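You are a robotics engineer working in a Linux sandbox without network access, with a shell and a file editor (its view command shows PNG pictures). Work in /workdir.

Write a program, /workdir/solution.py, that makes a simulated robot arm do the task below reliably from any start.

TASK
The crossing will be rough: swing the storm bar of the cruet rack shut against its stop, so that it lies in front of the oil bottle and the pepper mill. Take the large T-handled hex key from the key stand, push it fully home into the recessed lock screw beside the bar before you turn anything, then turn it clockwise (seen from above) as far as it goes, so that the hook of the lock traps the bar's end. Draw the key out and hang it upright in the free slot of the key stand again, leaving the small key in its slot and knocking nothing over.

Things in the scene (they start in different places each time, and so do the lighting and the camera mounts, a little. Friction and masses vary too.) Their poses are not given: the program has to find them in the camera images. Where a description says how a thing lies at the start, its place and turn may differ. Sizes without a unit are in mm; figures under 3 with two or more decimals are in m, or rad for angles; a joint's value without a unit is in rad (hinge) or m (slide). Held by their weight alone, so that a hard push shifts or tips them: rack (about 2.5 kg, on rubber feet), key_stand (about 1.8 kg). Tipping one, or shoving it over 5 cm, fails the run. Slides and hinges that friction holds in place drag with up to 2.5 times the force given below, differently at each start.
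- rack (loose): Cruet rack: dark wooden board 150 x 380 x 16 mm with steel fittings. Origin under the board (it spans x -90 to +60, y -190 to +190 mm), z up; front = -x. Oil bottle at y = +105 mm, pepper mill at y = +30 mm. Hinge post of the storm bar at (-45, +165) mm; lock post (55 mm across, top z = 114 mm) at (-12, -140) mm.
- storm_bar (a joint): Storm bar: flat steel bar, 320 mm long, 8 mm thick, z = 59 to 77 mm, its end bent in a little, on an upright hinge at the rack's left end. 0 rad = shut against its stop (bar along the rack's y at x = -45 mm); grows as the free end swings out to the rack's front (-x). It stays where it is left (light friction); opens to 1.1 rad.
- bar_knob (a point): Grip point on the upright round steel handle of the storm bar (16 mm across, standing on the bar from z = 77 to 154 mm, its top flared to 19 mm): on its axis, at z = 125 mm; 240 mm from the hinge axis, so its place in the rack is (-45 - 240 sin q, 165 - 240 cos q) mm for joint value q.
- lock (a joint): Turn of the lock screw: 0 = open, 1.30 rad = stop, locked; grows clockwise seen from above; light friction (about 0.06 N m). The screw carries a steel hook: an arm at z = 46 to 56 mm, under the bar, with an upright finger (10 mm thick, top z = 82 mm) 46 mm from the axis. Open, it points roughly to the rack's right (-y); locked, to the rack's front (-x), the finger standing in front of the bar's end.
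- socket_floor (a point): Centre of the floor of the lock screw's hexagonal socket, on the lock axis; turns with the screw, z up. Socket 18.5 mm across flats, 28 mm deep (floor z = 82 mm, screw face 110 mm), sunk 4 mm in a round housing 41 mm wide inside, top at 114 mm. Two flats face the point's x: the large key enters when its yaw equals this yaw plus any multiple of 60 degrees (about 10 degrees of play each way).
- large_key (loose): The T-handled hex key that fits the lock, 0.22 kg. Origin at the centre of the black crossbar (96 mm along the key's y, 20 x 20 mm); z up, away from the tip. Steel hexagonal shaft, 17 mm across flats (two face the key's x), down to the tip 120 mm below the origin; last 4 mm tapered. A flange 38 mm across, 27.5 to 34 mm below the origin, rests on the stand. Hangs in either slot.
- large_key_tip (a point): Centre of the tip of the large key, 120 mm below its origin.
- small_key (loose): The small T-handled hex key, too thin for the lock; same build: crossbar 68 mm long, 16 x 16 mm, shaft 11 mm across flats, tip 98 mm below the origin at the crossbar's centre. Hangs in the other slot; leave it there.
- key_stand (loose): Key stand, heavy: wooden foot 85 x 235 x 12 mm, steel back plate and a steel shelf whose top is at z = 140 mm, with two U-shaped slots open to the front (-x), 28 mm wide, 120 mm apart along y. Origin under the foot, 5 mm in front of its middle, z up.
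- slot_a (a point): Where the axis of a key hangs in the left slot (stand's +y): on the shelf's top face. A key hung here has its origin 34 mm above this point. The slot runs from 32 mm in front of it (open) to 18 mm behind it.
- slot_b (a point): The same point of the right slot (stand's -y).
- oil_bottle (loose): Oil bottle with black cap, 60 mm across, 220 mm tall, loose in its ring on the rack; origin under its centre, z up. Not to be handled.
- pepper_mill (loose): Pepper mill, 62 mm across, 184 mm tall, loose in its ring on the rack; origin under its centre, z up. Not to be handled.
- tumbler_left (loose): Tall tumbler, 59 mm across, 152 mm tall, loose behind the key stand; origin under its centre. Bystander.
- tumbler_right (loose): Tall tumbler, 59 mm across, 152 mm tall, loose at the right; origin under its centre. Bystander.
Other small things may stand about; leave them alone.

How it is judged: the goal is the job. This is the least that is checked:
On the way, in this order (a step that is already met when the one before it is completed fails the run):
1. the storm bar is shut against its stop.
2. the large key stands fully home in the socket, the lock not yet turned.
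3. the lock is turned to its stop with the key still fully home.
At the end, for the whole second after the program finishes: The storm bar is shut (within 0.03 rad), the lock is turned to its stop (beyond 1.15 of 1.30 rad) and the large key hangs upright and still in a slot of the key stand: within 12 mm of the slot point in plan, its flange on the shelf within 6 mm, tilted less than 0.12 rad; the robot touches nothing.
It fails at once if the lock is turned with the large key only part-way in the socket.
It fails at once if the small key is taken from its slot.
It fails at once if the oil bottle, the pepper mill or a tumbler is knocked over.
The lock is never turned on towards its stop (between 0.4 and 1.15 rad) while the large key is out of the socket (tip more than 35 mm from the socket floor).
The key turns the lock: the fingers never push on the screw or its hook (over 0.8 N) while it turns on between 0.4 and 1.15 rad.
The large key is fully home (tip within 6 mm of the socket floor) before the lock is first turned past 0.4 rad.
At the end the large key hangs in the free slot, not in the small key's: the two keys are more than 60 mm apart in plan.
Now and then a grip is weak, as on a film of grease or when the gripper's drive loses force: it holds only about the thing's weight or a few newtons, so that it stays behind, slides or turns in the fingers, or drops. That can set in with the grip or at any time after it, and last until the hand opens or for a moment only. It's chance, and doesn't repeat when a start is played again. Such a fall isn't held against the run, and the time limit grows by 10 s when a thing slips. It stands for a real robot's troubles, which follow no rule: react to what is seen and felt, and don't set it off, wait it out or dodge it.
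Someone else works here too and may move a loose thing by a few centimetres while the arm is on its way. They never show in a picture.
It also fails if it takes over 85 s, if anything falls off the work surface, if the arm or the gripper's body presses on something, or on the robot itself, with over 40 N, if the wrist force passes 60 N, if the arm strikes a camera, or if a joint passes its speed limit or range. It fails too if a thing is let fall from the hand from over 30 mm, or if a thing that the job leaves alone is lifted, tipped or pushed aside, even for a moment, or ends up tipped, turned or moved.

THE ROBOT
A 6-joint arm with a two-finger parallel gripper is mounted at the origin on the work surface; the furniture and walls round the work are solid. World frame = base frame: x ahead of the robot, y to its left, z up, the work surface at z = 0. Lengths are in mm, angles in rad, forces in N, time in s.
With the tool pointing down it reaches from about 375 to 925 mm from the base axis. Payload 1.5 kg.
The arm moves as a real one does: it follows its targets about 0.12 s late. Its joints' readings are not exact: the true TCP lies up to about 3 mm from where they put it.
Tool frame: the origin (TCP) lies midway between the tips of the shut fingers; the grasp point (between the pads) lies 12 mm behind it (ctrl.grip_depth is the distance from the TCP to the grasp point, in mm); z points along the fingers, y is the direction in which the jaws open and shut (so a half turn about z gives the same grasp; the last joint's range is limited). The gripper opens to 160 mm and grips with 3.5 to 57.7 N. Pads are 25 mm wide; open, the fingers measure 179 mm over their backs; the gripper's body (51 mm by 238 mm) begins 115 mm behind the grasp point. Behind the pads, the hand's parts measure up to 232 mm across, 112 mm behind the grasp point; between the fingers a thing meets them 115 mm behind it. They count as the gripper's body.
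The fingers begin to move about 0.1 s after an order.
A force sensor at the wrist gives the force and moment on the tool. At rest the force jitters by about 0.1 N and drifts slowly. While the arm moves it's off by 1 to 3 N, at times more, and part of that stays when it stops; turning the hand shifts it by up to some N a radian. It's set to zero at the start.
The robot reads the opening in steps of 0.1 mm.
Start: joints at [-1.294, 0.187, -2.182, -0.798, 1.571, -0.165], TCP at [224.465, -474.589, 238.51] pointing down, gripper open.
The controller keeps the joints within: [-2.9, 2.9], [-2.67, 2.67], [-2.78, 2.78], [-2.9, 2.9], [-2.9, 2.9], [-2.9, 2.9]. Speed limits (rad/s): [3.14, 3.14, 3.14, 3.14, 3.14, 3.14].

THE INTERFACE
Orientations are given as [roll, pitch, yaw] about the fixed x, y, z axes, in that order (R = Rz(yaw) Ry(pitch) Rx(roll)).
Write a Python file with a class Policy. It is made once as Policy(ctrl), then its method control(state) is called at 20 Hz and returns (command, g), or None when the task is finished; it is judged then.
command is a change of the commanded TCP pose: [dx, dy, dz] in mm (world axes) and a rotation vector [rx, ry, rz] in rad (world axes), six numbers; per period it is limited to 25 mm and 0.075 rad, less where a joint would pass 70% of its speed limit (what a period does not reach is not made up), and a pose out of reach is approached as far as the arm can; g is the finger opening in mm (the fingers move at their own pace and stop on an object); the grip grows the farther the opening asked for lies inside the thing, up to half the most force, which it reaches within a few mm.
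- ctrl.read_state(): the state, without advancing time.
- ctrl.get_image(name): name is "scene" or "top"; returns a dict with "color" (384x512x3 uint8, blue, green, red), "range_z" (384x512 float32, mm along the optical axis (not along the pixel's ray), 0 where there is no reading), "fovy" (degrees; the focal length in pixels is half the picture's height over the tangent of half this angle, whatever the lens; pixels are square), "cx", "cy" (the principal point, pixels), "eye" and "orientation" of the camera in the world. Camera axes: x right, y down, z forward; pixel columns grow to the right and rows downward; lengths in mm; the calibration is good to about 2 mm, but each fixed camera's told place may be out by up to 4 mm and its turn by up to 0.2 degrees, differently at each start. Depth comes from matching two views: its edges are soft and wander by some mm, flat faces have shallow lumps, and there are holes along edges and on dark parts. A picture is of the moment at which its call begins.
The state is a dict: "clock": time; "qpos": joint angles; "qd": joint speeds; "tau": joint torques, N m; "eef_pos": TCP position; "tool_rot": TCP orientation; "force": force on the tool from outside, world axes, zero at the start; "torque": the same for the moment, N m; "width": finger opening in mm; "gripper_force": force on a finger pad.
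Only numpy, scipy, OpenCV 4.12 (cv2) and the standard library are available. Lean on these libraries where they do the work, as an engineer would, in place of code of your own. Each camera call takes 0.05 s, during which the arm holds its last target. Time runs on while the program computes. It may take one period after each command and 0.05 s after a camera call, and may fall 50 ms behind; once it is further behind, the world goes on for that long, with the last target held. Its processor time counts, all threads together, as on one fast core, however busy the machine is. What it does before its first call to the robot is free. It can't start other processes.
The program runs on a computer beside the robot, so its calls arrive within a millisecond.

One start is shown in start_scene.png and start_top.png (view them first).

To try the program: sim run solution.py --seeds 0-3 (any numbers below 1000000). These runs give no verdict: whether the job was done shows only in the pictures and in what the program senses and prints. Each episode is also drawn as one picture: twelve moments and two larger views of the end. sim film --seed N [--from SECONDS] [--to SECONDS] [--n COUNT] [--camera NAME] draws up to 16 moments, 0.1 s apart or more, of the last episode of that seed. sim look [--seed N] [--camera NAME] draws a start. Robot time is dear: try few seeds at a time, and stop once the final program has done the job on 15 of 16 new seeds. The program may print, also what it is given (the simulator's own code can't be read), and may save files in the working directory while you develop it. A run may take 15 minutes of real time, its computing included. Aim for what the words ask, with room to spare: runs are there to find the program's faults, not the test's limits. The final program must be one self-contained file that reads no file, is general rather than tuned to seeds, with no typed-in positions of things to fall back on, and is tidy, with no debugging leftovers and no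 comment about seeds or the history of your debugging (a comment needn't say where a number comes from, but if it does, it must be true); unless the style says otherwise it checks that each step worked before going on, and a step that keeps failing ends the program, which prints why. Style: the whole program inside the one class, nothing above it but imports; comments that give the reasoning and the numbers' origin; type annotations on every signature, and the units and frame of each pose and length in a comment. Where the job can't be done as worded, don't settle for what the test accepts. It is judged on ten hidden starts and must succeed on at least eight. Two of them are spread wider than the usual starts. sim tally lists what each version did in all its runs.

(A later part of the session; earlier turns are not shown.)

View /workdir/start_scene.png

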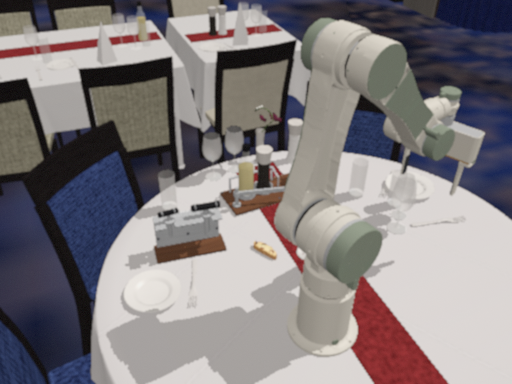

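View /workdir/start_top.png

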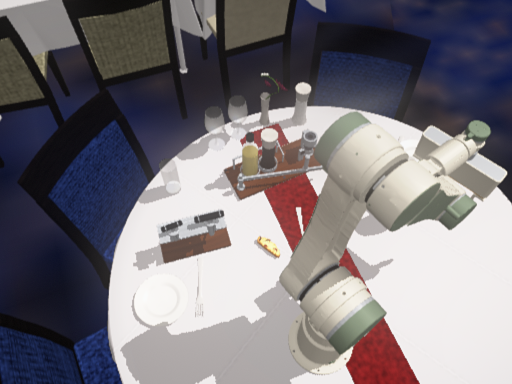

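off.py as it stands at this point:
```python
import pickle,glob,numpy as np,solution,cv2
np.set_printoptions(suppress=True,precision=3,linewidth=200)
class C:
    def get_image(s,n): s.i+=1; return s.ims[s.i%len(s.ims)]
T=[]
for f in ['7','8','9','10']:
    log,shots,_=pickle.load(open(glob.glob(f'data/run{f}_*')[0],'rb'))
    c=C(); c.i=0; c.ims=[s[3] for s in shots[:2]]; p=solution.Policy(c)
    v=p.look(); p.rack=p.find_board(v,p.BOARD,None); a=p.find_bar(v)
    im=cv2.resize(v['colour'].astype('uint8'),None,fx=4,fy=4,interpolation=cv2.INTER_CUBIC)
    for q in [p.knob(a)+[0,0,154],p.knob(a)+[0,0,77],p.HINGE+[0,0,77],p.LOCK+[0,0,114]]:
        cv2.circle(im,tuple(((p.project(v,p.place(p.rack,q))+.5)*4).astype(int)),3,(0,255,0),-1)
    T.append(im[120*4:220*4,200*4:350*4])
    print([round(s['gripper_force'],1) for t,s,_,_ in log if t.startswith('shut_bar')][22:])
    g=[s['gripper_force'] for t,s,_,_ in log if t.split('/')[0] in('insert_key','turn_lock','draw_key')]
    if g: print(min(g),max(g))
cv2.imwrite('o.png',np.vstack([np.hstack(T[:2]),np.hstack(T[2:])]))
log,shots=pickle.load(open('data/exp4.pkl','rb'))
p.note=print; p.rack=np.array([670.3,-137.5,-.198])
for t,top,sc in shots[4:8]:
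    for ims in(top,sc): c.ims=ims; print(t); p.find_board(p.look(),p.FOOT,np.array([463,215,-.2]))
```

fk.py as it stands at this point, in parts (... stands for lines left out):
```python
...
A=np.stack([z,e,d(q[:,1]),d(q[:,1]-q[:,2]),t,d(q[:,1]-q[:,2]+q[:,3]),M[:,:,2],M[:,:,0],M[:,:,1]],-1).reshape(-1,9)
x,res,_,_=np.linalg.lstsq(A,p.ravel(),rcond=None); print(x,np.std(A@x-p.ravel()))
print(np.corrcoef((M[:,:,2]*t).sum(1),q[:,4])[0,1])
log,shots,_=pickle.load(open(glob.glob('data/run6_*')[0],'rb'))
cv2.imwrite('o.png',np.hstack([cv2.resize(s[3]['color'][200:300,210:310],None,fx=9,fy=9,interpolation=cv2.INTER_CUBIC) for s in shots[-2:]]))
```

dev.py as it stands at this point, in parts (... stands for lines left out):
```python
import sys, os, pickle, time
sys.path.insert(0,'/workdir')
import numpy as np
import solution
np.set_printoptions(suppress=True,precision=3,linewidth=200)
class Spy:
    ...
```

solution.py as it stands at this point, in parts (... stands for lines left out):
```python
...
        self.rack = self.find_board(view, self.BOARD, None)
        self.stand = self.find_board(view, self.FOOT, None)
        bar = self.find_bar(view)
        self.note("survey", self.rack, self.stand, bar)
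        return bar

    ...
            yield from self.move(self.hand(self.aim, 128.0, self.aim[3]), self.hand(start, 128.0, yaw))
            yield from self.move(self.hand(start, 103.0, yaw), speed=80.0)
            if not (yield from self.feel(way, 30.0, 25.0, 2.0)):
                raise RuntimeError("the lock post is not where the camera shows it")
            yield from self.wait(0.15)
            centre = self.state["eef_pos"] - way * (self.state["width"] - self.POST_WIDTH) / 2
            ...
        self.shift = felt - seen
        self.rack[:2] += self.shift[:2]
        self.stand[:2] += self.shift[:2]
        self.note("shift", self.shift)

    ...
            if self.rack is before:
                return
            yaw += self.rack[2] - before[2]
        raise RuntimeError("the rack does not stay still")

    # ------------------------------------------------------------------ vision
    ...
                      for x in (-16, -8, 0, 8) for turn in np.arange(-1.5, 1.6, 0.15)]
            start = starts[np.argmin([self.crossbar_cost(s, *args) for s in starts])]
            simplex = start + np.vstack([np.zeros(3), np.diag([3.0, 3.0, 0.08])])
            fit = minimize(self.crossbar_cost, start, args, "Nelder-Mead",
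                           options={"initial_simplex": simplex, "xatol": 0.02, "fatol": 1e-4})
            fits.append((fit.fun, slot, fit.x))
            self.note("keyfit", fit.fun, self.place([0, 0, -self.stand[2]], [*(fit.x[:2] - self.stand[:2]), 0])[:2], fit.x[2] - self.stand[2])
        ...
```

```bash
cd /workdir; cat > src.py <<'E'
from collections.abc import Generator, Iterable, Sequence
from typing import Any

import cv2
import numpy as np
from scipy.optimize import least_squares, minimize
from scipy.spatial import KDTree
from scipy.spatial.transform import Rotation


class Policy:
    """Shut the storm bar, lock it with the large hex key, and hang the key up again.

    The top camera finds the rack, the stand and the key. Its told pose and the arm's readings
    together are out by more than the socket forgives, so the fingers first touch the lock post and
    the difference corrects the camera. At the lock the arm hides the key from both cameras, so
    the work there is done by feel.

    Lengths are in mm, angles in rad, forces in N, moments in N m and times in s throughout.
    - A point is [x, y, z], in the world frame unless its comment names another.
    - A plan pose is [x, y, yaw] of an upright thing, likewise.
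    - A hand pose is [x, y, z, yaw, lean] of the TCP in the world frame. The jaws close at right
      angles to the yaw; lean tips the hand about that line, its body going towards the yaw.

    Each step is a generator that yields one command a period. A step that cannot be done raises
    RuntimeError, which ends the program; a key that leaves the fingers raises LookupError, which
    starts a search for it.
    """

    Command = tuple[np.ndarray, float]  # pose change (mm and rad, world axes) and opening (mm)
    Steps = Generator[Command, None, Any]
    View = dict[str, np.ndarray]  # see look()

    PERIOD = 0.05  # s, the controller's 20 Hz
    UP = np.array([0.0, 0.0, 1.0])  # world frame

    # From the task's description, in mm. Boxes give the x, y and z ranges.
    BOARD = np.array([[-90.0, 60.0], [-190.0, 190.0], [0.0, 16.0]])  # rack frame
    FOOT = np.array([[-37.5, 47.5], [-117.5, 117.5], [0.0, 12.0]])  # stand frame
    LOCK = np.array([-12.0, -140.0, 0.0])  # lock axis, rack frame
    HINGE = np.array([-45.0, 165.0, 0.0])  # hinge axis, rack frame
    POST_WIDTH = 55.0  # across the lock post
    FLOOR_Z = 82.0  # socket floor, world height
    FACE_Z = 110.0  # screw face, world height
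    HUNG_Z = 174.0  # origin of a hung key, world height: shelf at 140 plus 34
    KEY_LENGTH = 120.0  # from the key's origin to its tip
    BAR_WIDTH = 20.0  # across the key's crossbar
    BAR_LENGTH = 96.0  # along the key's crossbar

    # Measured. The slots (mm, stand frame) are where the camera shows the keys hanging; the yaw of
    # the open socket (rad, rack frame) follows from the hand's yaw at the lock's stop.
    SLOTS = np.array([[-3.0, 60.0, 0.0], [-3.0, -60.0, 0.0]])
    SOCKET_YAW = -0.09

    # A fallen key rests on its flange (radius 19) and on its shaft's end (radius 9, 82 mm further
    # on), so it slopes by 10 / 82 rad, with its origin 19 + 34 * 0.12 mm above what it lies on.
    LYING_SLOPE = 0.12
    LYING_Z = 23.0

    # Fingertips this far below the key's origin (mm) put the pads over the crossbar and stay
    # clear of the flange at 27.5, which then stops the key from being pushed far up the fingers.
    GRIP_DEPTH = 19.0
    TIP_BELOW = KEY_LENGTH - GRIP_DEPTH  # mm from the TCP down to the tip of the held key
    TRAVEL_Z = 310.0  # world height of the empty hand, well over the bottle's top at 236
    CARRY_Z = 290.0  # world height of the TCP that lifts the key's tip over the small key (182)
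    GOOD_MATCH = 0.11  # of crossbar_cost(): the large key gives about 0.05, the small one 0.17

    def __init__(self, ctrl: Any) -> None:
        self.ctrl = ctrl
        self.state: dict[str, Any] = {}
        self.aim = np.zeros(5)  # hand pose that the arm is being sent to
        self.opening = 160.0  # mm asked of the fingers
        self.held = 0.0  # mm of key that should be between the fingers; 0 when they are empty
        self.zero = np.zeros(6)  # wrist force and moment with nothing touched, world axes
        self.shift = np.zeros(3)  # mm, world axes: correction of the camera's told place
        self.rack = np.zeros(3)  # plan pose, world frame
        self.stand = np.zeros(3)  # plan pose, world frame
        self.slot = np.zeros(3)  # the large key's slot: mm, stand frame
        self.key = np.zeros(3)  # plan pose of the key when last seen hanging, stand frame
        self.locked = False
        self.steps = self.job()

    def control(self, state: dict[str, Any]) -> Command | None:
        self.state = state
        try:
            return next(self.steps, None)
        except RuntimeError as reason:
            print(f"Stopped at {state['clock']:.1f} s: {reason}.")
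            return None

    # ------------------------------------------------------------------------------ the job

    def job(self) -> Steps:
        self.aim = np.r_[self.state["eef_pos"], self.state["tool_rot"][2], 0.0]
        bar_angle = yield from self.survey()
        yield from self.calibrate()
        yield from self.shut_bar(bar_angle)

        # Each round starts from where the key was last seen, so a lost key only costs a round.
        where, pose = "slot", self.key
        for _ in range(6):
            try:
                if where == "fallen":
                    yield from self.rescue_key(pose)
                else:
                    if where == "slot":
                        yield from self.take_key()
                    else:
                        yield from self.take_from_socket(pose)
                    if where == "slot" and not self.locked:
                        yield from self.insert_key()
                    if not self.locked:
                        yield from self.turn_lock()
                        where = "socket"
                    if where == "socket":
                        yield from self.draw_key()
                    yield from self.return_key()
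            except LookupError as reason:
                print(f"At {self.state['clock']:.1f} s {reason}; looking for it.")
            where, pose = yield from self.find_key()
            # 12 mm from the slot point are allowed; 7 leave room for the camera's error.
            if self.locked and where == "slot" and np.linalg.norm(pose[:2] - self.slot[:2]) < 7.0:
                print(f"Done at {self.state['clock']:.1f} s: bar shut, lock turned, key hung.")
                return
        raise RuntimeError("the key keeps getting away")

    def survey(self) -> Steps:
        """Find the rack, the stand and the large key's slot; return the bar's angle (rad)."""
        yield from self.park()
        for _ in range(3):
            view = self.look()
            rack = self.find_board(view, self.BOARD, None)
            if rack is not None:
                self.rack = rack
                stand = self.find_board(view, self.FOOT, None)
                if stand is not None:
                    self.stand = stand
                    costs = [self.fit_hung_key(view, slot)[1] for slot in self.SLOTS]
                    self.slot = self.SLOTS[np.argmin(costs)]
                    self.note("survey", self.rack, self.stand, np.array(costs))
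                    if self.sight_key(view):
                        return self.find_bar(view)
            yield from self.wait(0.3)
        raise RuntimeError("the camera does not show the rack, the stand and the large key")

    def calibrate(self) -> Steps:
        """Touch the lock post from two sides and shift the camera's world onto the arm's."""
        self.opening = 100.0
        yield from self.travel(self.place(self.rack, self.LOCK), self.rack[2])
        for _ in range(3):
            yield from self.hover_rack(self.LOCK, 140.0, 0.0)
            rack = self.rack
            seen = self.place(rack, self.LOCK)  # world point
            felt = seen.copy()
            # One pad touches the post's right side, then its front; a bracket covers its back.
            for turn in (0.0, -np.pi / 2):
                yaw = rack[2] + turn
                way = self.heading(yaw + np.pi / 2)
                # Starting 8 mm along leaves 14 mm between the pad and the post. The fingertips
                # cross the post's top (114) at 128 and touch it at 103, above the hook (82).
                start = felt + 8.0 * way
                yield from self.move(self.hand(self.aim, 128.0, self.aim[3]), self.hand(start, 128.0, yaw))
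                yield from self.move(self.hand(start, 103.0, yaw), speed=80.0)
                touched = yield from self.feel(way, 30.0, 0.8)
                centre = self.state["eef_pos"] - way * (self.state["width"] - self.POST_WIDTH) / 2
                felt += way * ((centre - felt) @ way) if touched else np.nan
                yield from self.move(self.aim - np.r_[8.0 * way, 0.0, 0.0])
                if not touched:
                    break
            self.rack = self.track(self.look(), self.BOARD, rack)
            self.note("shift", felt - seen)
            # The stated errors of the camera and the arm add up to about 14 mm at the worst.
            if self.rack is rack and np.linalg.norm(felt - seen) < 15.0:
                self.shift = felt - seen
                self.rack[:2] += self.shift[:2]
                self.stand[:2] += self.shift[:2]
                return
            yield from self.move(self.hand(self.aim, 180.0, self.aim[3]))
        raise RuntimeError("the lock post is not where the camera shows it")

    def shut_bar(self, angle: float) -> Steps:
        """Push the bar's handle with one pad from `angle` (rad) to the stop; no grip can slip."""
        self.opening = 80.0
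        lead = self.opening / 2 - 8.0  # mm from the handle's axis to the TCP while the pad pushes
        for _ in range(2):
            # The hand turns half as much as the bar, to spare the wrist's range. Fingertips at 180
            # pass over the handle (154); at 122 the gripper's body is still above the bottle.
            yield from self.move(self.hand(self.aim, 180.0, self.aim[3]))
            yield from self.hover_rack(self.knob(angle), 180.0, -angle / 2 - np.pi / 2)
            yield from self.move(self.hand(self.aim, 122.0, self.aim[3]), speed=150.0)
            arc = [self.hand(self.place(self.rack, self.knob(a) + lead * self.heading(-a / 2)),
                             122.0, self.rack[2] - a / 2 - np.pi / 2)
                   for a in np.linspace(max(angle, 0.05), 0.05, 6)[1:]]
            yield from self.move(*arc, speed=150.0)
            # The hinge's drag shows as about 0.5 N on the pad, so 2 N is the stop.
            way = self.heading(self.rack[2])
            stopped = yield from self.feel(way, 25.0, 2.0)
            gap = (self.place(self.rack, self.knob(0.0)) - self.state["eef_pos"]) @ way + lead
            self.note("bar", angle, stopped, gap)
            yield from self.move(self.aim - np.r_[20.0 * way, 0.0, 0.0])
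            if stopped and abs(gap) < 5.0:  # mm at the handle: 0.02 rad
                return
            yield from self.park()
            view = self.look()
            self.rack = self.track(view, self.BOARD, self.rack)
            angle = self.find_bar(view)
            yield from self.travel(self.place(self.rack, self.knob(angle)), self.rack[2] - np.pi / 2)
        raise RuntimeError("the bar does not come to its stop")

    def knob(self, angle: float) -> np.ndarray:
        """Axis of the bar's handle (mm, rack frame) at the bar's `angle` (rad)."""
        return self.HINGE + self.place([0.0, 0.0, -angle], [0.0, -240.0, 0.0])

    def take_key(self) -> Steps:
        """Grip the hanging key across its crossbar and lift it out of the slot."""
        self.opening = 56.0
        yield from self.travel(*self.over_key())
        for _ in range(4):
            self.sight_key(self.look())
            stand = self.stand
            point, yaw = self.over_key()
            yield from self.move(self.hand(point, 205.0, yaw))
            yield from self.settle()
            # The hand now hides the key but not the stand's foot, which shows a late shove.
            self.stand = self.track(self.look(), self.FOOT, stand)
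            if self.stand is stand:
                yield from self.move(self.hand(point, self.HUNG_Z - self.GRIP_DEPTH, yaw), speed=120.0)
                gripped = yield from self.grip(self.BAR_WIDTH)
                self.stand = self.track(self.look(), self.FOOT, stand)
                # The shaft reaches 86 mm into the slot.
                if gripped and self.stand is stand and (yield from self.lift(70.0, 100.0)):
                    yield from self.move(self.hand(self.aim, self.CARRY_Z, yaw), speed=150.0)
                    return
                yield from self.release(56.0)
            yield from self.move(self.hand(self.aim, self.TRAVEL_Z, yaw))
        raise RuntimeError("the key cannot be lifted from its slot")

    def over_key(self) -> tuple[np.ndarray, float]:
        """World point (mm) and hand yaw (rad) for gripping the hanging key."""
        point = self.place(self.stand, [*self.key[:2], 0.0])
        return point, self.wrist_yaw(point, self.stand[2] + self.key[2] + np.pi / 2, np.pi, 0.9)

    def carry_route(self) -> tuple[np.ndarray, np.ndarray]:
        """World points (mm) before the slot and before the rack: a key lost here hits no bottle."""
        return self.place(self.stand, self.slot - [70.0, 0.0, 0.0]), self.place(self.rack, [-160.0, -90.0, 0.0])

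    def insert_key(self) -> Steps:
        """Carry the key to the lock and push it fully home."""
        lock = self.place(self.rack, self.LOCK)
        # Of the six yaws that fit, take the one that leaves the wrist room for the turn.
        yaw = self.wrist_yaw(lock, self.rack[2] + self.SOCKET_YAW + np.pi / 2, np.pi / 3, 0.3)
        turn = yaw - self.rack[2]  # hand yaw, rack frame
        by_stand, by_rack = self.carry_route()
        yield from self.move(self.hand(by_stand, self.CARRY_Z, self.aim[3]),
                             self.hand(by_rack, self.CARRY_Z, yaw), self.hand(lock, self.CARRY_Z, yaw))
        # Feeling starts 30 mm early, as the key can slide nearly that far and still be held.
        z = self.FACE_Z + self.TIP_BELOW + 30.0
        # The taper draws the tip in from about 4 mm. The grip centres the key across the crossbar
        # but not along it, so further tries (mm along and across the crossbar) go that way first.
        for along, across in ((0, 0), (-5, 0), (5, 0), (-3, -5), (3, 5), (3, -5), (-3, 5), (-10, 0), (10, 0)):
            yield from self.hover_rack(self.LOCK + self.place([0.0, 0.0, turn], [along, across, 0.0]), z, turn)
            yield from self.settle()
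            tip = (yield from self.press(25.0)) - self.TIP_BELOW  # world height, if the key has not slid
            self.note("pressed", along, across, tip)
            if self.FLOOR_Z + 4.0 < tip < self.FACE_Z - 1.5 and (yield from self.find_flats()):
                tip = (yield from self.press(20.0)) - self.TIP_BELOW
                if tip > self.FLOOR_Z + 4.0:  # in the socket yet high: it has slid down the fingers
                    tip = (yield from self.regrip()) - self.TIP_BELOW
            if tip < self.FLOOR_Z + 4.0:
                self.note("home", tip, self.place([0, 0, -self.aim[3]], self.state["eef_pos"] - self.place(self.rack, self.LOCK))[:2])
                return
            z = max(tip, self.FACE_Z) + self.TIP_BELOW + 9.0
            yield from self.move(self.hand(self.aim, z, self.aim[3]), speed=80.0)
        raise RuntimeError("the key does not go home in the socket")

    def find_flats(self) -> Steps:
        """Twist the pressed key until the flats meet; return whether they did.

        The twist is anticlockwise, where the open lock has no travel, so the lock stays unturned.
        """
        start = self.state["eef_pos"][2]
        for _ in range(40):  # 1.2 rad, a little over the hexagon's period
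            if self.state["eef_pos"][2] < start - 2.0 or self.load()[5] < -0.18:
                yield from self.step(self.hand(self.aim, self.aim[2], self.hand_yaw() - 0.05))
                return True
            yield from self.step(self.aim + self.comply(7.0) + [0.0, 0.0, 0.0, 0.03, 0.0])
        return False

    def regrip(self) -> Steps:
        """Take the key afresh while the socket holds it, press it home, return the TCP's height (mm)."""
        for _ in range(3):
            yield from self.release(50.0)
            yield from self.move(self.hand(self.aim, self.FLOOR_Z + self.TIP_BELOW, self.aim[3]), speed=80.0)
            if (yield from self.grip(self.BAR_WIDTH)):
                return (yield from self.press(15.0))
        raise RuntimeError("the key in the socket cannot be gripped")

    def take_from_socket(self, key: np.ndarray) -> Steps:
        """Grip the key that stands in the socket at the plan pose `key` (world frame)."""
        self.opening = 50.0
        yaw = self.wrist_yaw(key, key[2] + np.pi / 2, np.pi, 0.9 if self.locked else -0.7)
        yield from self.travel(key, yaw)
        yield from self.hover_rack(self.LOCK, 230.0, yaw - self.rack[2])
        yield from self.settle()
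        if (yield from self.regrip()) > self.FLOOR_Z + self.TIP_BELOW + 4.0:
            raise RuntimeError("the key does not go home in the socket")

    def turn_lock(self) -> Steps:
        """Turn the key clockwise to the lock's stop, keeping it pressed home."""
        lock = self.place(self.rack, self.LOCK)
        start = self.hand_yaw()
        drag = [0.15]  # N m: the stated 0.06 times 2.5, until there are readings
        setbacks = 0
        while setbacks < 4:
            turned, moment = start - self.hand_yaw(), self.load()[5]
            if 0.5 < turned < 1.1:
                drag.append(moment)
            # The key's corners jump the flats at about 0.33 N m, so the stop has to be noticed as
            # a small rise over the drag; the sensor's jitter is about 0.01 N m.
            blocked = moment > (np.median(drag) + 0.07 if turned > 1.1 else 0.23)
            if not self.firm():
                print(f"At {self.state['clock']:.1f} s the grip is weak in the turn; gripping again.")
                setbacks += 1
                yield from self.regrip()
            elif blocked:
                self.note("turned", turned, np.median(drag), (self.hand_yaw() - self.rack[2] - np.pi / 2 + 1.3 + 0.21 + 0.5) % (np.pi / 3) - 0.5)
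                # Turning back within the key's play (0.35 rad in all) frees it and leaves the lock.
                for _ in range(10):
                    yield from self.step(self.aim + self.comply(1.0) + [0.0, 0.0, 0.0, 0.024, 0.0])
                # The travel is 1.30 rad plus play; a hook that hit the bar would stop near 1.05.
                if turned > 1.25:
                    self.locked = True
                    return
                setbacks += 1
            elif turned > 1.8:  # travel plus all the play is 1.65 rad
                raise RuntimeError("the key turns on without meeting the lock's stop")
            else:
                change = self.comply(3.0)
                change[3] = -0.04 if start - self.aim[3] < 1.25 else -0.0125  # creep up to the stop
                # The key is seldom centred in the fingers, so the TCP circles the lock's axis.
                change[:3] += change[3] * np.cross(self.UP, self.state["eef_pos"] - lock)
                yield from self.step(self.aim + change)
        raise RuntimeError("the lock cannot be turned to its stop")

    def draw_key(self) -> Steps:
        """Lift the key straight out of the socket, which is 28 mm deep."""
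        for _ in range(3):
            if (yield from self.lift(28.0, 40.0)):
                yield from self.move(self.hand(self.aim, self.CARRY_Z, self.aim[3]), speed=150.0)
                return
            yield from self.regrip()
        raise RuntimeError("the key cannot be drawn from the socket")

    def return_key(self) -> Steps:
        """Carry the key back and hang it square to the stand."""
        self.stand = self.track(self.look(), self.FOOT, self.stand)
        slot = self.place(self.stand, self.slot)
        yaw = self.wrist_yaw(slot, self.stand[2] + np.pi / 2, np.pi, 0.9)
        by_stand, by_rack = self.carry_route()
        if np.linalg.norm(self.aim[:2] - slot[:2]) > 100.0:
            yield from self.move(self.hand(by_rack, self.CARRY_Z, self.aim[3]),
                                 self.hand(by_stand, self.CARRY_Z, yaw), self.hand(slot, self.CARRY_Z, yaw))
        yield from self.hang_key(yaw, 0.0, self.GRIP_DEPTH)

    def hang_key(self, yaw: float, lean: float, depth: float) -> Steps:
        """Lower the upright key into its slot until the flange rests, and let go.

        `yaw` and `lean` (rad) are the hand's; the TCP lies `depth` mm beyond the key's origin.
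        It goes in from above, as a miss then presses on the shelf and cannot tip the stand.
        """
        offset = self.attitude(self.hand([0.0, 0.0], 0.0, yaw, lean)).apply([0.0, 0.0, depth])  # world axes
        hung_z = self.HUNG_Z + offset[2]  # world height of the TCP with the flange on the shelf
        z = hung_z + 86.0 + 30.0  # the shaft's length below the flange, and room for a key that slid
        for aside in (0.0, 8.0, -8.0, 16.0, -16.0):  # mm along the stand's y
            for _ in range(2):
                spot = self.place(self.stand, self.slot + [0.0, aside, 0.0]) + offset
                yield from self.move(self.hand(spot, z, yaw, lean))
                self.stand = self.track(self.look(), self.FOOT, self.stand)
            yield from self.settle()
            rest_z = yield from self.press(32.0)
            self.note("hung", aside, rest_z - hung_z)
            if rest_z < hung_z + 35.0:
                yield from self.release(self.held + 26.0)
                yield from self.move(self.hand(self.aim, 240.0, yaw, lean), self.hand(self.aim, 330.0, yaw))
                return
            z = rest_z + 12.0
            yield from self.move(self.hand(self.aim, z, yaw, lean), speed=80.0)
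        raise RuntimeError("the key does not go into its slot")

    def find_key(self) -> Steps:
        """Return "slot", "socket" or "fallen" and the key's plan pose, in the stand frame for "slot"."""
        if self.held:
            yield from self.release(56.0)
        yield from self.move(self.hand(self.aim, max(self.aim[2], self.TRAVEL_Z), self.aim[3]))
        if self.sight_key(self.look()):
            return "slot", self.key
        yield from self.park()
        for _ in range(3):
            view = self.look()
            self.rack = self.track(view, self.BOARD, self.rack)
            if self.sight_key(view):
                return "slot", self.key
            lock = self.place(self.rack, self.LOCK)
            starts = [np.array([*lock[:2], yaw]) for yaw in np.arange(0.0, np.pi, 0.1)]
            pose, cost = self.fit_crossbar(view, starts, self.FLOOR_Z + self.KEY_LENGTH)
            self.note("socketfit", pose, cost)
            if cost < self.GOOD_MATCH and np.linalg.norm(pose[:2] - lock[:2]) < 12.0:
                return "socket", pose
            pose = self.find_fallen_key(view)
            if pose is not None:
                return "fallen", pose
            yield from self.wait(0.5)  # it may still be rolling
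        raise RuntimeError("the key is lost: it is not in its slot, in the socket or lying in the open")

    def rescue_key(self, key: np.ndarray) -> Steps:
        """Hang up a fallen key. `key` is its origin (mm) and its shaft's bearing (rad), world frame.

        Held by the crossbar's ends it can be stood up by leaning the hand, but the arm leans freely
        only sideways. So the key is first laid down in a clear place, across the line of reach.
        """
        lean = 0.85  # rad: over half of the quarter turn, with the gripper's body off the table
        spot = self.clear_spot(self.look(), key, lean)
        swing = (spot[2] - key[2] + np.pi) % (2 * np.pi) - np.pi
        yaw = self.wrist_yaw(key, key[2] + swing / 2, np.pi, 0.0) - swing / 2
        z = self.support_z(key) + self.LYING_Z - self.ctrl.grip_depth  # TCP, with the pads on the crossbar
        self.note("rescue", key, spot, z)
        self.opening = self.BAR_LENGTH + 30.0
        yield from self.travel(key, yaw)
        yield from self.move(self.hand(key, z + 45.0, yaw))
        yield from self.settle()
        if (yield from self.press(35.0, z)) > z + 3.0 or not (yield from self.grip(self.BAR_LENGTH)):
            yield from self.release(self.opening + 0.0 if not self.held else 126.0)
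            return
        # Lifted to 130 it clears the bar (77) and the lock post (114).
        yield from self.move(self.hand(key, 130.0, yaw), speed=200.0)
        yaw += swing
        z = self.LYING_Z - self.ctrl.grip_depth
        yield from self.move(self.hand(spot, 130.0, yaw), self.hand(spot, z + 20.0, yaw), speed=300.0)
        yield from self.settle()
        yield from self.press(25.0, z - 3.0)
        yield from self.release(self.BAR_LENGTH + 30.0)

        side = -np.sign(np.cos(yaw - spot[2]))  # the hand leans away from the key's tip
        leaning = self.hand(spot, self.LYING_Z, yaw, side * lean)
        leaning[:3] += self.attitude(leaning).apply([0.0, 0.0, self.ctrl.grip_depth])
        yield from self.move(leaning + [0.0, 0.0, 10.0, 0.0, 0.0], leaning)
        yield from self.settle()
        if not (yield from self.grip(self.BAR_LENGTH)):
            yield from self.release(self.BAR_LENGTH + 30.0)
            return
        upright = side * (lean - np.pi / 2 + self.LYING_SLOPE)
        slot = self.place(self.stand, self.slot)
        hang_yaw = self.wrist_yaw(slot, self.stand[2] + np.pi / 2, np.pi, self.state["qpos"][5])
        high = self.CARRY_Z + 10.0
        yield from self.move(self.hand(leaning, 100.0, yaw, side * lean), self.hand(spot, high, yaw, upright),
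                             self.hand(self.carry_route()[0], high, hang_yaw, upright), speed=300.0)
        yield from self.hang_key(hang_yaw, upright, self.ctrl.grip_depth)

    def support_z(self, key: np.ndarray) -> float:
        """World height (mm) of the board or table under the world point `key`."""
        x, y, _ = self.place([0.0, 0.0, -self.rack[2]], key - self.rack)
        on_board = self.BOARD[0, 0] < x < self.BOARD[0, 1] and abs(y) < self.BOARD[1, 1]
        return self.BOARD[2, 1] if on_board else 0.0

    def clear_spot(self, view: View, key: np.ndarray, lean: float) -> np.ndarray:
        """Where to lay the key for a grip leaning by `lean` (rad); poses as in rescue_key()."""
        points = view["points"].reshape(-1, 3)
        # The depth's lumps reach about 15 mm. The key itself and the arm's base do not count.
        middle = key[:2] + 50.0 * self.heading(key[2])[:2]
        itself = (np.linalg.norm(points[:, :2] - middle, axis=1) < 85.0) & (points[:, 2] < 55.0)
        things = KDTree(points[(points[:, 2] > 16.0) & (points[:, 2] < 400.0) & (points[:, 0] > 200.0) & ~itself])
        # Balls [x, y, z, radius] round the key, fingers, gripper's body and wrist: mm, from the
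        # table under the key's origin, x along its shaft.
        balls = [[x, 0.0, 15.0, 20.0] for x in (0.0, 40.0, 80.0, 120.0)]
        for back, half_width, radius in ((0, 65, 20), (55, 65, 20), (135, 100, 35), (200, 0, 60), (270, 0, 70)):
            balls += [[-back * np.sin(lean), y, self.LYING_Z + back * np.cos(lean), radius]
                      for y in np.linspace(-half_width, half_width, 4)]
        balls = np.array(balls)
        spots = [np.array([*(radius * self.heading(bearing))[:2], bearing + turn])
                 for radius in (400.0, 430.0, 460.0, 490.0) for bearing in np.arange(-0.8, 0.9, 0.08)
                 for turn in (np.pi / 2, -np.pi / 2)]
        room = np.array([np.min(things.query(self.place(s, balls[:, :3]))[0] - balls[:, 3]) for s in spots])
        if room.max() < 10.0:
            raise RuntimeError("there is no clear place in which to stand the fallen key up")
        # Up to 40 mm, room counts most; beyond that the nearest place wins.
        distance = np.linalg.norm(np.array(spots)[:, :2] - key[:2], axis=1)
        self.note("room", room.max())
        return spots[np.argmax(np.minimum(room, 40.0) - 0.03 * distance)]

    # ------------------------------------------------------------------------ grip and touch

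    def grip(self, width: float) -> Steps:
        """Close on a part `width` mm wide; return whether it is there and firmly held."""
        yield from self.wait(0.2)
        self.opening = width - 15.0  # far enough inside for the full grip
        yield from self.wait(0.55)
        self.held = width if abs(self.state["width"] - width) < 5.0 else 0.0
        self.note("grip", self.state["width"], self.state["gripper_force"])
        return self.firm()

    def firm(self) -> bool:
        """A sound grip reads 28.8 N, half the most force; a key twisting free parts the jaws."""
        return self.state["gripper_force"] > 24.0 and abs(self.state["width"] - self.held) < 1.5 + 0.03 * self.held

    def release(self, opening: float) -> Steps:
        """Open the fingers to `opening` mm, first taking any push off the key."""
        self.held, self.opening = 0.0, opening
        yield from self.step(self.hand(self.aim, self.state["eef_pos"][2], *self.aim[3:]))
        yield from self.wait(0.35)

    def lift(self, height: float, speed: float) -> Steps:
        """Raise the key by `height` mm at `speed` mm/s; if the grip fails, seat it and return False."""
        start = self.aim[2]
        pace = 0.0  # mm a period, built up gently
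        while self.aim[2] < start + height:
            if not self.firm():
                print(f"At {self.state['clock']:.1f} s the grip is weak in the lift; setting the key down.")
                yield from self.press(35.0, start - 2.0)
                return False
            pace = min(pace + 0.5, speed * self.PERIOD)
            yield from self.step(self.aim + np.r_[self.comply(0.0)[:2], pace, 0.0, 0.0])
        return True

    def load(self) -> np.ndarray:
        """Force and moment on the tool (N and N m, world axes) since the last settle()."""
        return np.r_[self.state["force"], self.state["torque"]] - self.zero

    def comply(self, push: float) -> np.ndarray:
        """Change of the hand pose that gives way to side forces and presses down with `push` N.

        The arm yields about 1 mm per 2 N sideways and per 5 N upwards and lags three periods, so
        each period takes out only a quarter of the error. Under 0.7 N may be the sensor's own error.
        """
        force = self.load()[:3]
        side = force[:2] * max(0.0, 1.0 - 0.7 / (np.linalg.norm(force[:2]) + 1e-9))
        return np.r_[np.clip(0.12 * side, -0.8, 0.8), np.clip(0.05 * (force[2] - push), -0.5, 0.5), 0.0, 0.0]

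    def press(self, speed: float, lowest: float = 0.0) -> Steps:
        """Sink at `speed` mm/s until 5 N hold the hand or it is at the world height `lowest` (mm).

        Returns the TCP's world height (mm).
        """
        heights = []
        for _ in range(200):
            heights.append(self.state["eef_pos"][2])
            force = self.load()[2]
            if self.aim[2] <= lowest or (force > 5.0 and len(heights) > 5 and heights[-6] - heights[-1] < 0.4):
                return min(heights[-1], lowest) if self.aim[2] <= lowest else heights[-1]
            change = self.comply(7.0)
            if force < 3.0:  # the key's own 2.2 N may come off the hand without anything blocking it
                change[2] = -speed * self.PERIOD
            yield from self.step(self.aim + change)
        raise RuntimeError("the hand meets nothing firm on its way down")

    def feel(self, way: np.ndarray, reach: float, force: float) -> Steps:
        """Creep up to `reach` mm along the world direction `way`; return whether a pad felt `force` N."""
        yield from self.wait(0.2)
        for _ in range(round(reach)):  # 1 mm a period
            yield from self.step(self.aim + np.r_[way, 0.0, 0.0])
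            if self.state["gripper_force"] > force:
                yield from self.wait(0.15)
                return True
        return False

    # ------------------------------------------------------------------------------- motion

    @staticmethod
    def hand(point: Sequence[float], z: float, yaw: float, lean: float = 0.0) -> np.ndarray:
        """Hand pose over the world `point` (mm) at the world height `z` (mm)."""
        return np.array([point[0], point[1], z, yaw, lean])

    @staticmethod
    def heading(angle: float) -> np.ndarray:
        """Level unit vector at `angle` (rad) from the x axis."""
        return np.array([np.cos(angle), np.sin(angle), 0.0])

    @staticmethod
    def place(pose: Sequence[float], local: Any) -> np.ndarray:
        """Carry points (mm) from the frame of a thing at the plan `pose` into that pose's frame."""
        c, s = np.cos(pose[2]), np.sin(pose[2])
        return np.asarray(local, float) @ np.array([[c, s, 0], [-s, c, 0], [0, 0, 1]]) + [pose[0], pose[1], 0]

    @staticmethod
    def attitude(pose: np.ndarray) -> Rotation:
        """World orientation of the tool at a hand pose."""
        return Rotation.from_euler("xyz", [np.pi, pose[4], pose[3]])

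    @staticmethod
    def wrist_yaw(point: np.ndarray, yaw: float, period: float, joint: float) -> float:
        """Of `yaw` plus any `period`s (rad), the hand yaw that puts the last joint nearest `joint`.

        Over the world `point` (mm) the hand's yaw is the first joint less the last, and the hand
        hangs 86 mm to the left of the arm's plane (both fitted to the robot's readings).
        """
        base = np.arctan2(point[1], point[0]) - np.arcsin(86.0 / np.hypot(point[0], point[1]))
        return yaw + period * np.round((base - joint - yaw) / period)

    def hand_yaw(self) -> float:
        """The hand's measured world yaw (rad), unwrapped to lie beside the aim's."""
        return self.aim[3] + (self.state["tool_rot"][2] - self.aim[3] + np.pi) % (2 * np.pi) - np.pi

    def step(self, pose: np.ndarray) -> Steps:
        """Aim at a hand pose for one period, watching for a collision and for the loss of the key."""
        turn = self.attitude(pose) * self.attitude(self.aim).inv()
        command = np.r_[pose[:3] - self.aim[:3], turn.as_rotvec()]
        self.aim = pose
        yield command, self.opening
        if np.linalg.norm(self.state["force"]) > 38.0:  # no step needs over 25 N; 60 N is the limit
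            raise RuntimeError("the hand has run into something")
        if self.state["width"] < self.held - 8.0:
            raise LookupError("the key left the fingers")

    def wait(self, seconds: float) -> Steps:
        for _ in range(round(seconds / self.PERIOD)):
            yield from self.step(self.aim)

    def move(self, *poses: np.ndarray, speed: float = 420.0) -> Steps:
        """Pass through hand poses at up to `speed` mm/s, with the start, corners and end rounded."""
        path = np.array([self.aim, *poses])
        legs = np.diff(path, axis=0)
        # 1.1 rad/s keeps the joints under 70% of their limit, where commands would be cut short.
        times = np.maximum(np.linalg.norm(legs[:, :3], axis=1) / speed, np.linalg.norm(legs[:, 3:], axis=1) / 1.1)
        if times.sum() < 1e-4:
            return
        knots = np.r_[0.0, np.cumsum(times + 1e-6)]
        # A running mean over up to 0.4 s holds the acceleration to about 1.2 m/s^2.
        ramp = int(np.clip(np.sqrt(knots[-1] * speed / 1200.0) / self.PERIOD, 3, 8))
        clock = np.arange(2 - ramp, np.ceil(knots[-1] / self.PERIOD) + ramp) * self.PERIOD
        track = [np.convolve(np.interp(clock, knots, axis), np.ones(ramp) / ramp, "valid") for axis in path.T]
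        for pose in np.transpose(track):
            yield from self.step(pose)

    def travel(self, point: np.ndarray, yaw: float) -> Steps:
        """Rise and swing round the base to above the world `point` (mm), with the hand at `yaw`."""
        ends = [[np.hypot(*p[:2]), np.arctan2(p[1], p[0]), turn] for p, turn in ((self.aim, self.aim[3]), (point, yaw))]
        yield from self.move(*[self.hand(radius * self.heading(bearing), self.TRAVEL_Z, turn)
                               for radius, bearing, turn in np.linspace(*ends, 9)])

    def park(self) -> Steps:
        """Swing the arm out to its right, from where it hides nothing from the top camera."""
        yield from self.travel(540.0 * self.heading(-1.68), -1.3)

    def settle(self) -> Steps:
        """Work off the millimetre or two that joint friction leaves, then zero the wrist sensor."""
        yield from self.wait(0.25)
        readings = []
        for _ in range(9):
            turn = self.attitude(self.aim) * Rotation.from_euler("xyz", self.state["tool_rot"]).inv()
            error = np.r_[self.aim[:3] - self.state["eef_pos"], turn.as_rotvec()]
            yield 0.15 * error, self.opening
            readings.append(np.r_[self.state["force"], self.state["torque"]])
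        self.zero = np.mean(readings[-4:], axis=0)
        self.note("settle", error)
        if np.linalg.norm(error[:3]) > 8.0:
            raise RuntimeError("the arm cannot reach where it has to go")

    def hover_rack(self, point: np.ndarray, z: float, turn: float) -> Steps:
        """Go over `point` (mm) with the hand yaw `turn`, both in the rack frame, at world height `z`.

        The rack's left half stays in view from there, so the hand follows if it has been moved.
        """
        for _ in range(3):
            rack = self.rack
            yield from self.move(self.hand(self.place(rack, point), z, rack[2] + turn))
            self.rack = self.track(self.look(), self.BOARD, rack)
            if self.rack is rack:
                return
        raise RuntimeError("the rack does not stay still")

    # ------------------------------------------------------------------------------- vision
    # The depth is lumpy by some 5 mm, so it only sorts pixels by height. Poses are measured on
    # the colour picture's edges, at the heights that the task gives.

    def look(self) -> View:
        """Average two pictures of the top camera.

        Gives "colour", each pixel's world point (mm, NaN without a reading) as "points", the
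        camera's world place (mm) as "eye", and the "matrix" from world offsets to pixels.
        """
        shots = [self.ctrl.get_image("top") for _ in range(2)]
        first = shots[0]
        depths = np.array([shot["range_z"] for shot in shots])
        readings = (depths > 0).sum(axis=0)
        depth = np.where(readings > 0, depths.sum(axis=0) / np.maximum(readings, 1), np.nan)
        rows, columns = depth.shape
        focal = rows / 2 / np.tan(np.radians(first["fovy"]) / 2)
        lens = np.array([[focal, 0, first["cx"]], [0, focal, first["cy"]], [0, 0, 1]])
        matrix = lens @ Rotation.from_euler("xyz", first["orientation"]).as_matrix().T
        v, u = np.mgrid[:rows, :columns]
        rays = np.dstack([u, v, np.ones_like(u)]) @ np.linalg.inv(matrix).T
        eye = first["eye"] + self.shift
        return {"colour": np.mean([shot["color"] for shot in shots], axis=0, dtype=np.float32),
                "points": eye + rays * depth[..., None], "matrix": matrix, "eye": eye}

    @staticmethod
    def project(view: View, points: np.ndarray) -> np.ndarray:
        """Pixels (column, row) of world points (mm)."""
        scaled = (points - view["eye"]) @ view["matrix"].T
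        return scaled[..., :2] / scaled[..., 2:]

    @staticmethod
    def sample(image: np.ndarray, pixels: np.ndarray) -> np.ndarray:
        """The image's values at a list or grid of fractional pixels."""
        grid = pixels.astype(np.float32).reshape(-1, pixels.shape[-2], 2)
        values = cv2.remap(np.asarray(image, np.float32), grid, None, cv2.INTER_LINEAR)
        return values.reshape(pixels.shape[:-1] + image.shape[2:])

    @staticmethod
    def corners(box: np.ndarray) -> np.ndarray:
        """The eight corners (mm) of a box, in the box's frame."""
        return np.stack(np.meshgrid(*box), axis=-1).reshape(-1, 3)

    def search(self, view: View, evidence: np.ndarray, size: Sequence[float], centre: Sequence[float],
               reach: float, yaws: Iterable[float], cell: float) -> np.ndarray:
        """World plan pose of the level rectangle of `size` (mm) that best fits `evidence`.

        That image is +1 on the thing, -1 off it and 0 where hidden. The search covers `reach` mm
        round the world point `centre`, at that point's height, in cells of `cell` mm.
        """
        border = 3.5 * cell  # mm round the rectangle that should be off the thing
        half, slack = int((np.hypot(*size) / 2 + border) / cell) + 1, int(reach / cell)
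        x, y = np.mgrid[-half - slack:half + slack + 1, -half - slack:half + slack + 1] * cell
        plan = self.sample(evidence, self.project(view, np.dstack([x, y, 0 * x]) + centre))
        x, y = np.mgrid[-half:half + 1, -half:half + 1] * cell
        best, pose = -np.inf, np.zeros(3)
        for yaw in yaws:
            c, s = np.cos(yaw), np.sin(yaw)
            outside = np.maximum(abs(c * x + s * y) - size[0] / 2, abs(c * y - s * x) - size[1] / 2)
            template = np.where(outside < border, np.clip(-2 * outside / cell, -1, 1), 0).astype(np.float32)
            _, score, _, (j, i) = cv2.minMaxLoc(cv2.matchTemplate(plan, template, cv2.TM_CCORR))
            if score > best:
                best, pose = score, np.array([centre[0] + (i - slack) * cell, centre[1] + (j - slack) * cell, yaw])
        return pose

    def find_board(self, view: View, box: np.ndarray, near: np.ndarray | None) -> np.ndarray | None:
        """World plan pose of BOARD or FOOT, round the pose `near` or else anywhere in reach."""
        hue, saturation, value = cv2.split(cv2.cvtColor(view["colour"] / 255, cv2.COLOR_BGR2HSV))
        height = view["points"][..., 2]
        # The wood's hue is about 22 degrees, the red runner's about 0. Glare leaves shaded wood
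        # pale, so dark pixels need less saturation than bright ones, which may be warm-lit cloth.
        wood = (hue > 8) & (hue < 36) & (saturation > np.maximum(0.35 * value, 0.1)) & (height > -25) & (height < 45)
        clear = ~wood & (height < 35)
        evidence = wood.astype(np.float32) - clear
        if box is self.FOOT:  # the rack is of the same wood
            outline = self.project(view, self.place(self.rack, self.corners(self.BOARD)))
            cv2.fillConvexPoly(evidence, cv2.convexHull(outline.round().astype(np.int32)), 0)
        middle, size = box.mean(axis=1), np.ptp(box, axis=1)[:2]
        if near is None:  # all the table ahead of the arm, with the thing's front towards the arm
            pose = self.search(view, evidence, size, [550.0, 0.0, middle[2]], 600.0, np.arange(-1.3, 1.3, 0.06), 5.0)
        else:
            yaws = near[2] + np.arange(-0.4, 0.41, 0.05)
            pose = self.search(view, evidence, size, self.place(near, middle), 90.0, yaws, 4.0)
        pose[:2] = self.place(pose, -middle)[:2]
        return self.fit_outline(view, self.corners(box), pose, wood, clear)

    def fit_outline(self, view: View, shape: np.ndarray, pose: np.ndarray,
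                    wood: np.ndarray, clear: np.ndarray) -> np.ndarray | None:
        """Refine the world plan `pose` of the corners `shape` (mm, own frame); None if too hidden."""
        for span in (3.0, 2.0, 1.5):  # pixels searched on each side of the expected outline
            pixels = self.project(view, self.place(pose, shape))
            hull = cv2.convexHull(pixels.astype(np.float32), returnPoints=False)[:, 0]
            local, normal = [], []  # a point of the outline for every pixel, and the way out from it
            for a, b in zip(hull, np.roll(hull, -1)):
                edge = pixels[b] - pixels[a]
                length = np.linalg.norm(edge)
                local.extend(np.linspace(shape[a], shape[b], int(length), endpoint=False))
                normal.extend([[edge[1] / length, -edge[0] / length]] * int(length))
            local, normal = np.array(local), np.array(normal)
            # The edge is the centre of the steepest change of colour across the outline.
            start = self.project(view, self.place(pose, local))
            across = np.arange(-span - 1.5, span + 1.6, 0.25)
            profile = self.sample(view["colour"], start[:, None] + across[:, None] * normal[:, None])
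            slope = np.linalg.norm(profile[:, 4:] - profile[:, :-4], axis=2)
            across = across[2:-2]
            peak = across[np.argmax(slope * (abs(across) <= span), axis=1)]
            weight = slope ** 2 * (abs(across - peak[:, None]) <= 1) + 1e-9
            edges = start + (weight @ across / weight.sum(axis=1))[:, None] * normal
            # Only wood against bare table counts; other edges belong to things in front.
            good = (self.sample(wood, edges - 1.5 * normal) > 0.5) & (self.sample(clear, edges + 2 * normal) > 0.5)
            if good.sum() < 25:
                self.note("NOFIT")
                return None
            fit = least_squares(self.outline_miss, pose, loss="cauchy", f_scale=0.4, x_scale=[1, 1, 0.01],
                                args=(view, local[good], edges[good], normal[good]))
            pose = fit.x
        # Standard error (mm) for edges good to 0.4 pixels; it is large when only one side shows.
        spread = 0.4 * np.sqrt(np.diag(np.linalg.inv(fit.jac.T @ fit.jac + 1e-9 * np.eye(3))))[:2]
        self.note("outline" if spread.max() < 2.0 else "BADFIT", pose, good.sum(), np.median(abs(fit.fun)), spread)
        return pose if spread.max() < 2.0 else None

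    def outline_miss(self, pose: np.ndarray, view: View, local: np.ndarray,
                     edges: np.ndarray, normal: np.ndarray) -> np.ndarray:
        """Pixels by which the outline at the world plan `pose` misses the edges found."""
        return np.sum((self.project(view, self.place(pose, local)) - edges) * normal, axis=1)

    def track(self, view: View, box: np.ndarray, pose: np.ndarray) -> np.ndarray:
        """The same world plan `pose` object, or a new one if the thing is seen to have moved."""
        seen = self.find_board(view, box, pose)
        # A half-hidden outline is good to about 1 mm and 0.01 rad.
        if seen is None or (np.linalg.norm(seen[:2] - pose[:2]) < 3.0 and abs(seen[2] - pose[2]) < 0.025):
            return pose
        print(f"At {self.state['clock']:.1f} s the {'rack' if box is self.BOARD else 'stand'} is seen to have moved.")
        self.note("MOVED", pose, seen)
        return seen

    def find_bar(self, view: View) -> float:
        """The bar's angle (rad): where the bar and its handle stand as high as they should."""
        angles = np.arange(-0.1, 1.2, 0.005)
        model = np.array([[0.0, -reach, 70.0] for reach in np.arange(100.0, 300.0, 8.0)]  # mm from the hinge
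                         + [[0.0, -240.0, z] for z in np.arange(90.0, 150.0, 5.0)])
        points = np.array([self.place(self.rack, self.HINGE + self.place([0, 0, -a], model)) for a in angles])
        heights = self.sample(np.nan_to_num(view["points"][..., 2]), self.project(view, points))
        score = np.exp(-((heights - model[:, 2]) / 25.0) ** 2).mean(axis=1)
        self.note("barscore", score.max())
        return float(np.average(angles, weights=np.maximum(score - 0.8 * score.max(), 0)))

    def crossbar_cost(self, pose: np.ndarray, view: View, light: np.ndarray, z: float) -> float:
        """Mean square misfit of the large key's crossbar at a world plan `pose` and height `z` (mm).

        In the pictures it is a black roll with a bright band 35.5 mm to each side of its middle;
        the bands place it even against a dark background, and tell it from the small key.
        """
        centre, along = np.array([pose[0], pose[1], z]), self.heading(pose[2] + np.pi / 2)
        side = np.cross(along, view["eye"] - centre)
        side /= np.linalg.norm(side)
        s, t = np.mgrid[-53:54:1.5, -14:15:2.0]  # mm along and across the crossbar, with a margin
        bulge = np.sqrt(np.maximum((self.BAR_WIDTH / 2) ** 2 - t ** 2, 0)) * (abs(s) < 42)
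        points = centre + np.dstack([s, t, bulge]) @ np.array([along, side, np.cross(side, along)])
        outside = np.maximum(abs(s) - self.BAR_LENGTH / 2, abs(t) - self.BAR_WIDTH / 2)
        model = np.maximum(np.clip(0.5 + outside / 5, 0, 1), np.exp(-((abs(s) - 35.5) / 3.0) ** 2))
        return float(np.mean((self.sample(light, self.project(view, points)) - model) ** 2))

    def fit_crossbar(self, view: View, starts: list[np.ndarray], z: float) -> tuple[np.ndarray, float]:
        """World plan pose and cost of the crossbar at height `z` (mm), from the best of `starts`."""
        value = view["colour"].max(axis=2)
        u, v = self.project(view, np.array([*starts[0][:2], z])).round().astype(int)
        # Scaled by the black and white nearby, and clipped so that shadows count as light.
        black, white = np.percentile(cv2.getRectSubPix(value, (41, 41), (float(u), float(v))), [2, 95])
        args = (view, np.clip((value - black) / (0.45 * (white - black) + 1.0), 0, 1), z)
        start = starts[np.argmin([self.crossbar_cost(pose, *args) for pose in starts])]
        simplex = start + np.vstack([np.zeros(3), np.diag([3.0, 3.0, 0.08])])
        fit = minimize(self.crossbar_cost, start, args, "Nelder-Mead",
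                       options={"initial_simplex": simplex, "xatol": 0.02, "fatol": 1e-4})
        return fit.x, float(fit.fun)

    def fit_hung_key(self, view: View, slot: np.ndarray) -> tuple[np.ndarray, float]:
        """Plan pose and cost of the large key hanging in `slot` (mm), both in the stand frame."""
        starts = [np.array([*self.place(self.stand, slot + [x, 0.0, 0.0])[:2], self.stand[2] + turn])
                  for x in (0.0, 8.0, -8.0, -16.0) for turn in np.arange(-1.5, 1.6, 0.15)]
        pose, cost = self.fit_crossbar(view, starts, self.HUNG_Z)
        return self.place([0.0, 0.0, -self.stand[2]], pose - self.stand), cost

    def sight_key(self, view: View) -> bool:
        """Whether the key is seen hanging in its slot; updates the stand's pose and the key's."""
        self.stand = self.track(view, self.FOOT, self.stand)
        pose, cost = self.fit_hung_key(view, self.slot)
        self.note("key", pose, cost)
        if cost < self.GOOD_MATCH:
            self.key = pose
        return cost < self.GOOD_MATCH

    def find_fallen_key(self, view: View) -> np.ndarray | None:
        """Origin (mm) and shaft's bearing (rad) of the key lying in the open, world frame."""
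        colour, height = view["colour"], np.nan_to_num(view["points"][..., 2])
        black = (colour.max(axis=2) < 95) & (np.ptp(colour, axis=2) < 11) & (height > -25) & (height < 65)
        pose = self.search(view, 2.0 * black - 1.0, (self.BAR_WIDTH, self.BAR_LENGTH), [520.0, 0.0, self.LYING_Z],
                           520.0, np.arange(0.0, np.pi, 0.15), 3.0)
        support = self.support_z(pose)
        starts = [pose + [x, y, 0.0] for x in (0.0, -6.0, 6.0) for y in (0.0, -6.0, 6.0)]
        pose, cost = self.fit_crossbar(view, starts, support + self.LYING_Z)
        # The crossbar may lie askew, one end down, so the shaft gives the bearing: it is the ridge
        # that stands above the ground 22 mm to each side of it.
        bearings = pose[2] + np.add.outer([0.0, np.pi], np.arange(-0.3, 0.31, 0.02)).ravel()
        lines = np.array([[[x, y, support + self.LYING_Z + 5.0 - x * self.LYING_SLOPE]
                           for x in np.arange(45.0, 115.0, 3.0)] for y in (0.0, -22.0, 22.0)])
        ridge = np.array([[1.0, -0.5, -0.5] @ self.sample(height, self.project(
            view, self.place([*pose[:2], bearing], lines))).mean(axis=1) for bearing in bearings])
        self.note("fallen", pose, cost, ridge.max(), ridge[:31].max(), ridge[31:].max())
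        # Lying down, the key's neck covers a little of the crossbar, which adds to the cost.
        if cost > self.GOOD_MATCH + 0.03 or ridge.max() < 3.0:
            return None
        same_side = np.cos(bearings - bearings[np.argmax(ridge)]) > 0
        weights = np.maximum(ridge - 0.8 * ridge.max(), 0) * same_side
        return np.array([*pose[:2], np.average(bearings, weights=weights)])
E
sed -i 's/yield from self.release(self.opening + 0.0 if not self.held else 126.0)/yield from self.release(self.BAR_LENGTH + 30.0)/' src.py
cat > build.sh <<'E'
grep -v 'self.note(' src.py > solution.py
E
sh build.sh; sed -i 's/^import solution$/import src as solution/' dev.py
cat > off.py <<'E'
import pickle,glob,numpy as np,src,cv2,time,sys
np.set_printoptions(suppress=True,precision=3,linewidth=200)
class C:
    grip_depth=11.5
    def get_image(s,n): s.i+=1; return s.ims[s.i%len(s.ims)]
log,shots,_=pickle.load(open(glob.glob(f'data/run6_*')[0],'rb'))
c=C(); c.i=0; c.ims=[s[3] for s in shots[:2]]; p=src.Policy(c); p.note=print
v=p.look(); p.rack=p.find_board(v,p.BOARD,None); p.stand=p.find_board(v,p.FOOT,None)
print('none:',p.find_fallen_key(v))
t=time.time(); print(p.clear_spot(v,np.array([450,0,1.]),.85),time.time()-t)
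c.ims=[shots[-2][3]]; v=p.look(); t=time.time(); k=p.find_fallen_key(v); print(k,time.time()-t)
im=cv2.resize(v['colour'].astype('uint8'),None,fx=8,fy=8,interpolation=cv2.INTER_CUBIC)
for q in [[0,0,23],[120,0,9],[0,48,23],[0,-48,23]]:
    cv2.circle(im,tuple(((p.project(v,p.place(k,q))+.5)*8).astype(int)),3,(0,255,0),-1)
cv2.imwrite('o.png',im[200*8:300*8,210*8:310*8])
E
python3 off.py
```

View /workdir/o.png

```text
outline [610.358 -77.376   0.18 ] 159 0.31423498335446987 [0.29  0.304]
outline [549.727 344.215  -0.031] 103 0.20759575970480804 [0.247 0.451]
fallen [ 938.163 -222.46     1.045] 0.18717541622084366 278.58621287345886 192.39932250976562 278.58621287345886
none: None
room 80.10234219037642
[398.721  31.966  -1.491] 0.01763129234313965
fallen [383.494  78.514   0.475] 0.04854498675588531 16.65438973903656 0.48810553550720215 16.65438973903656
[383.494  78.514   3.591] 0.06852412223815918
```

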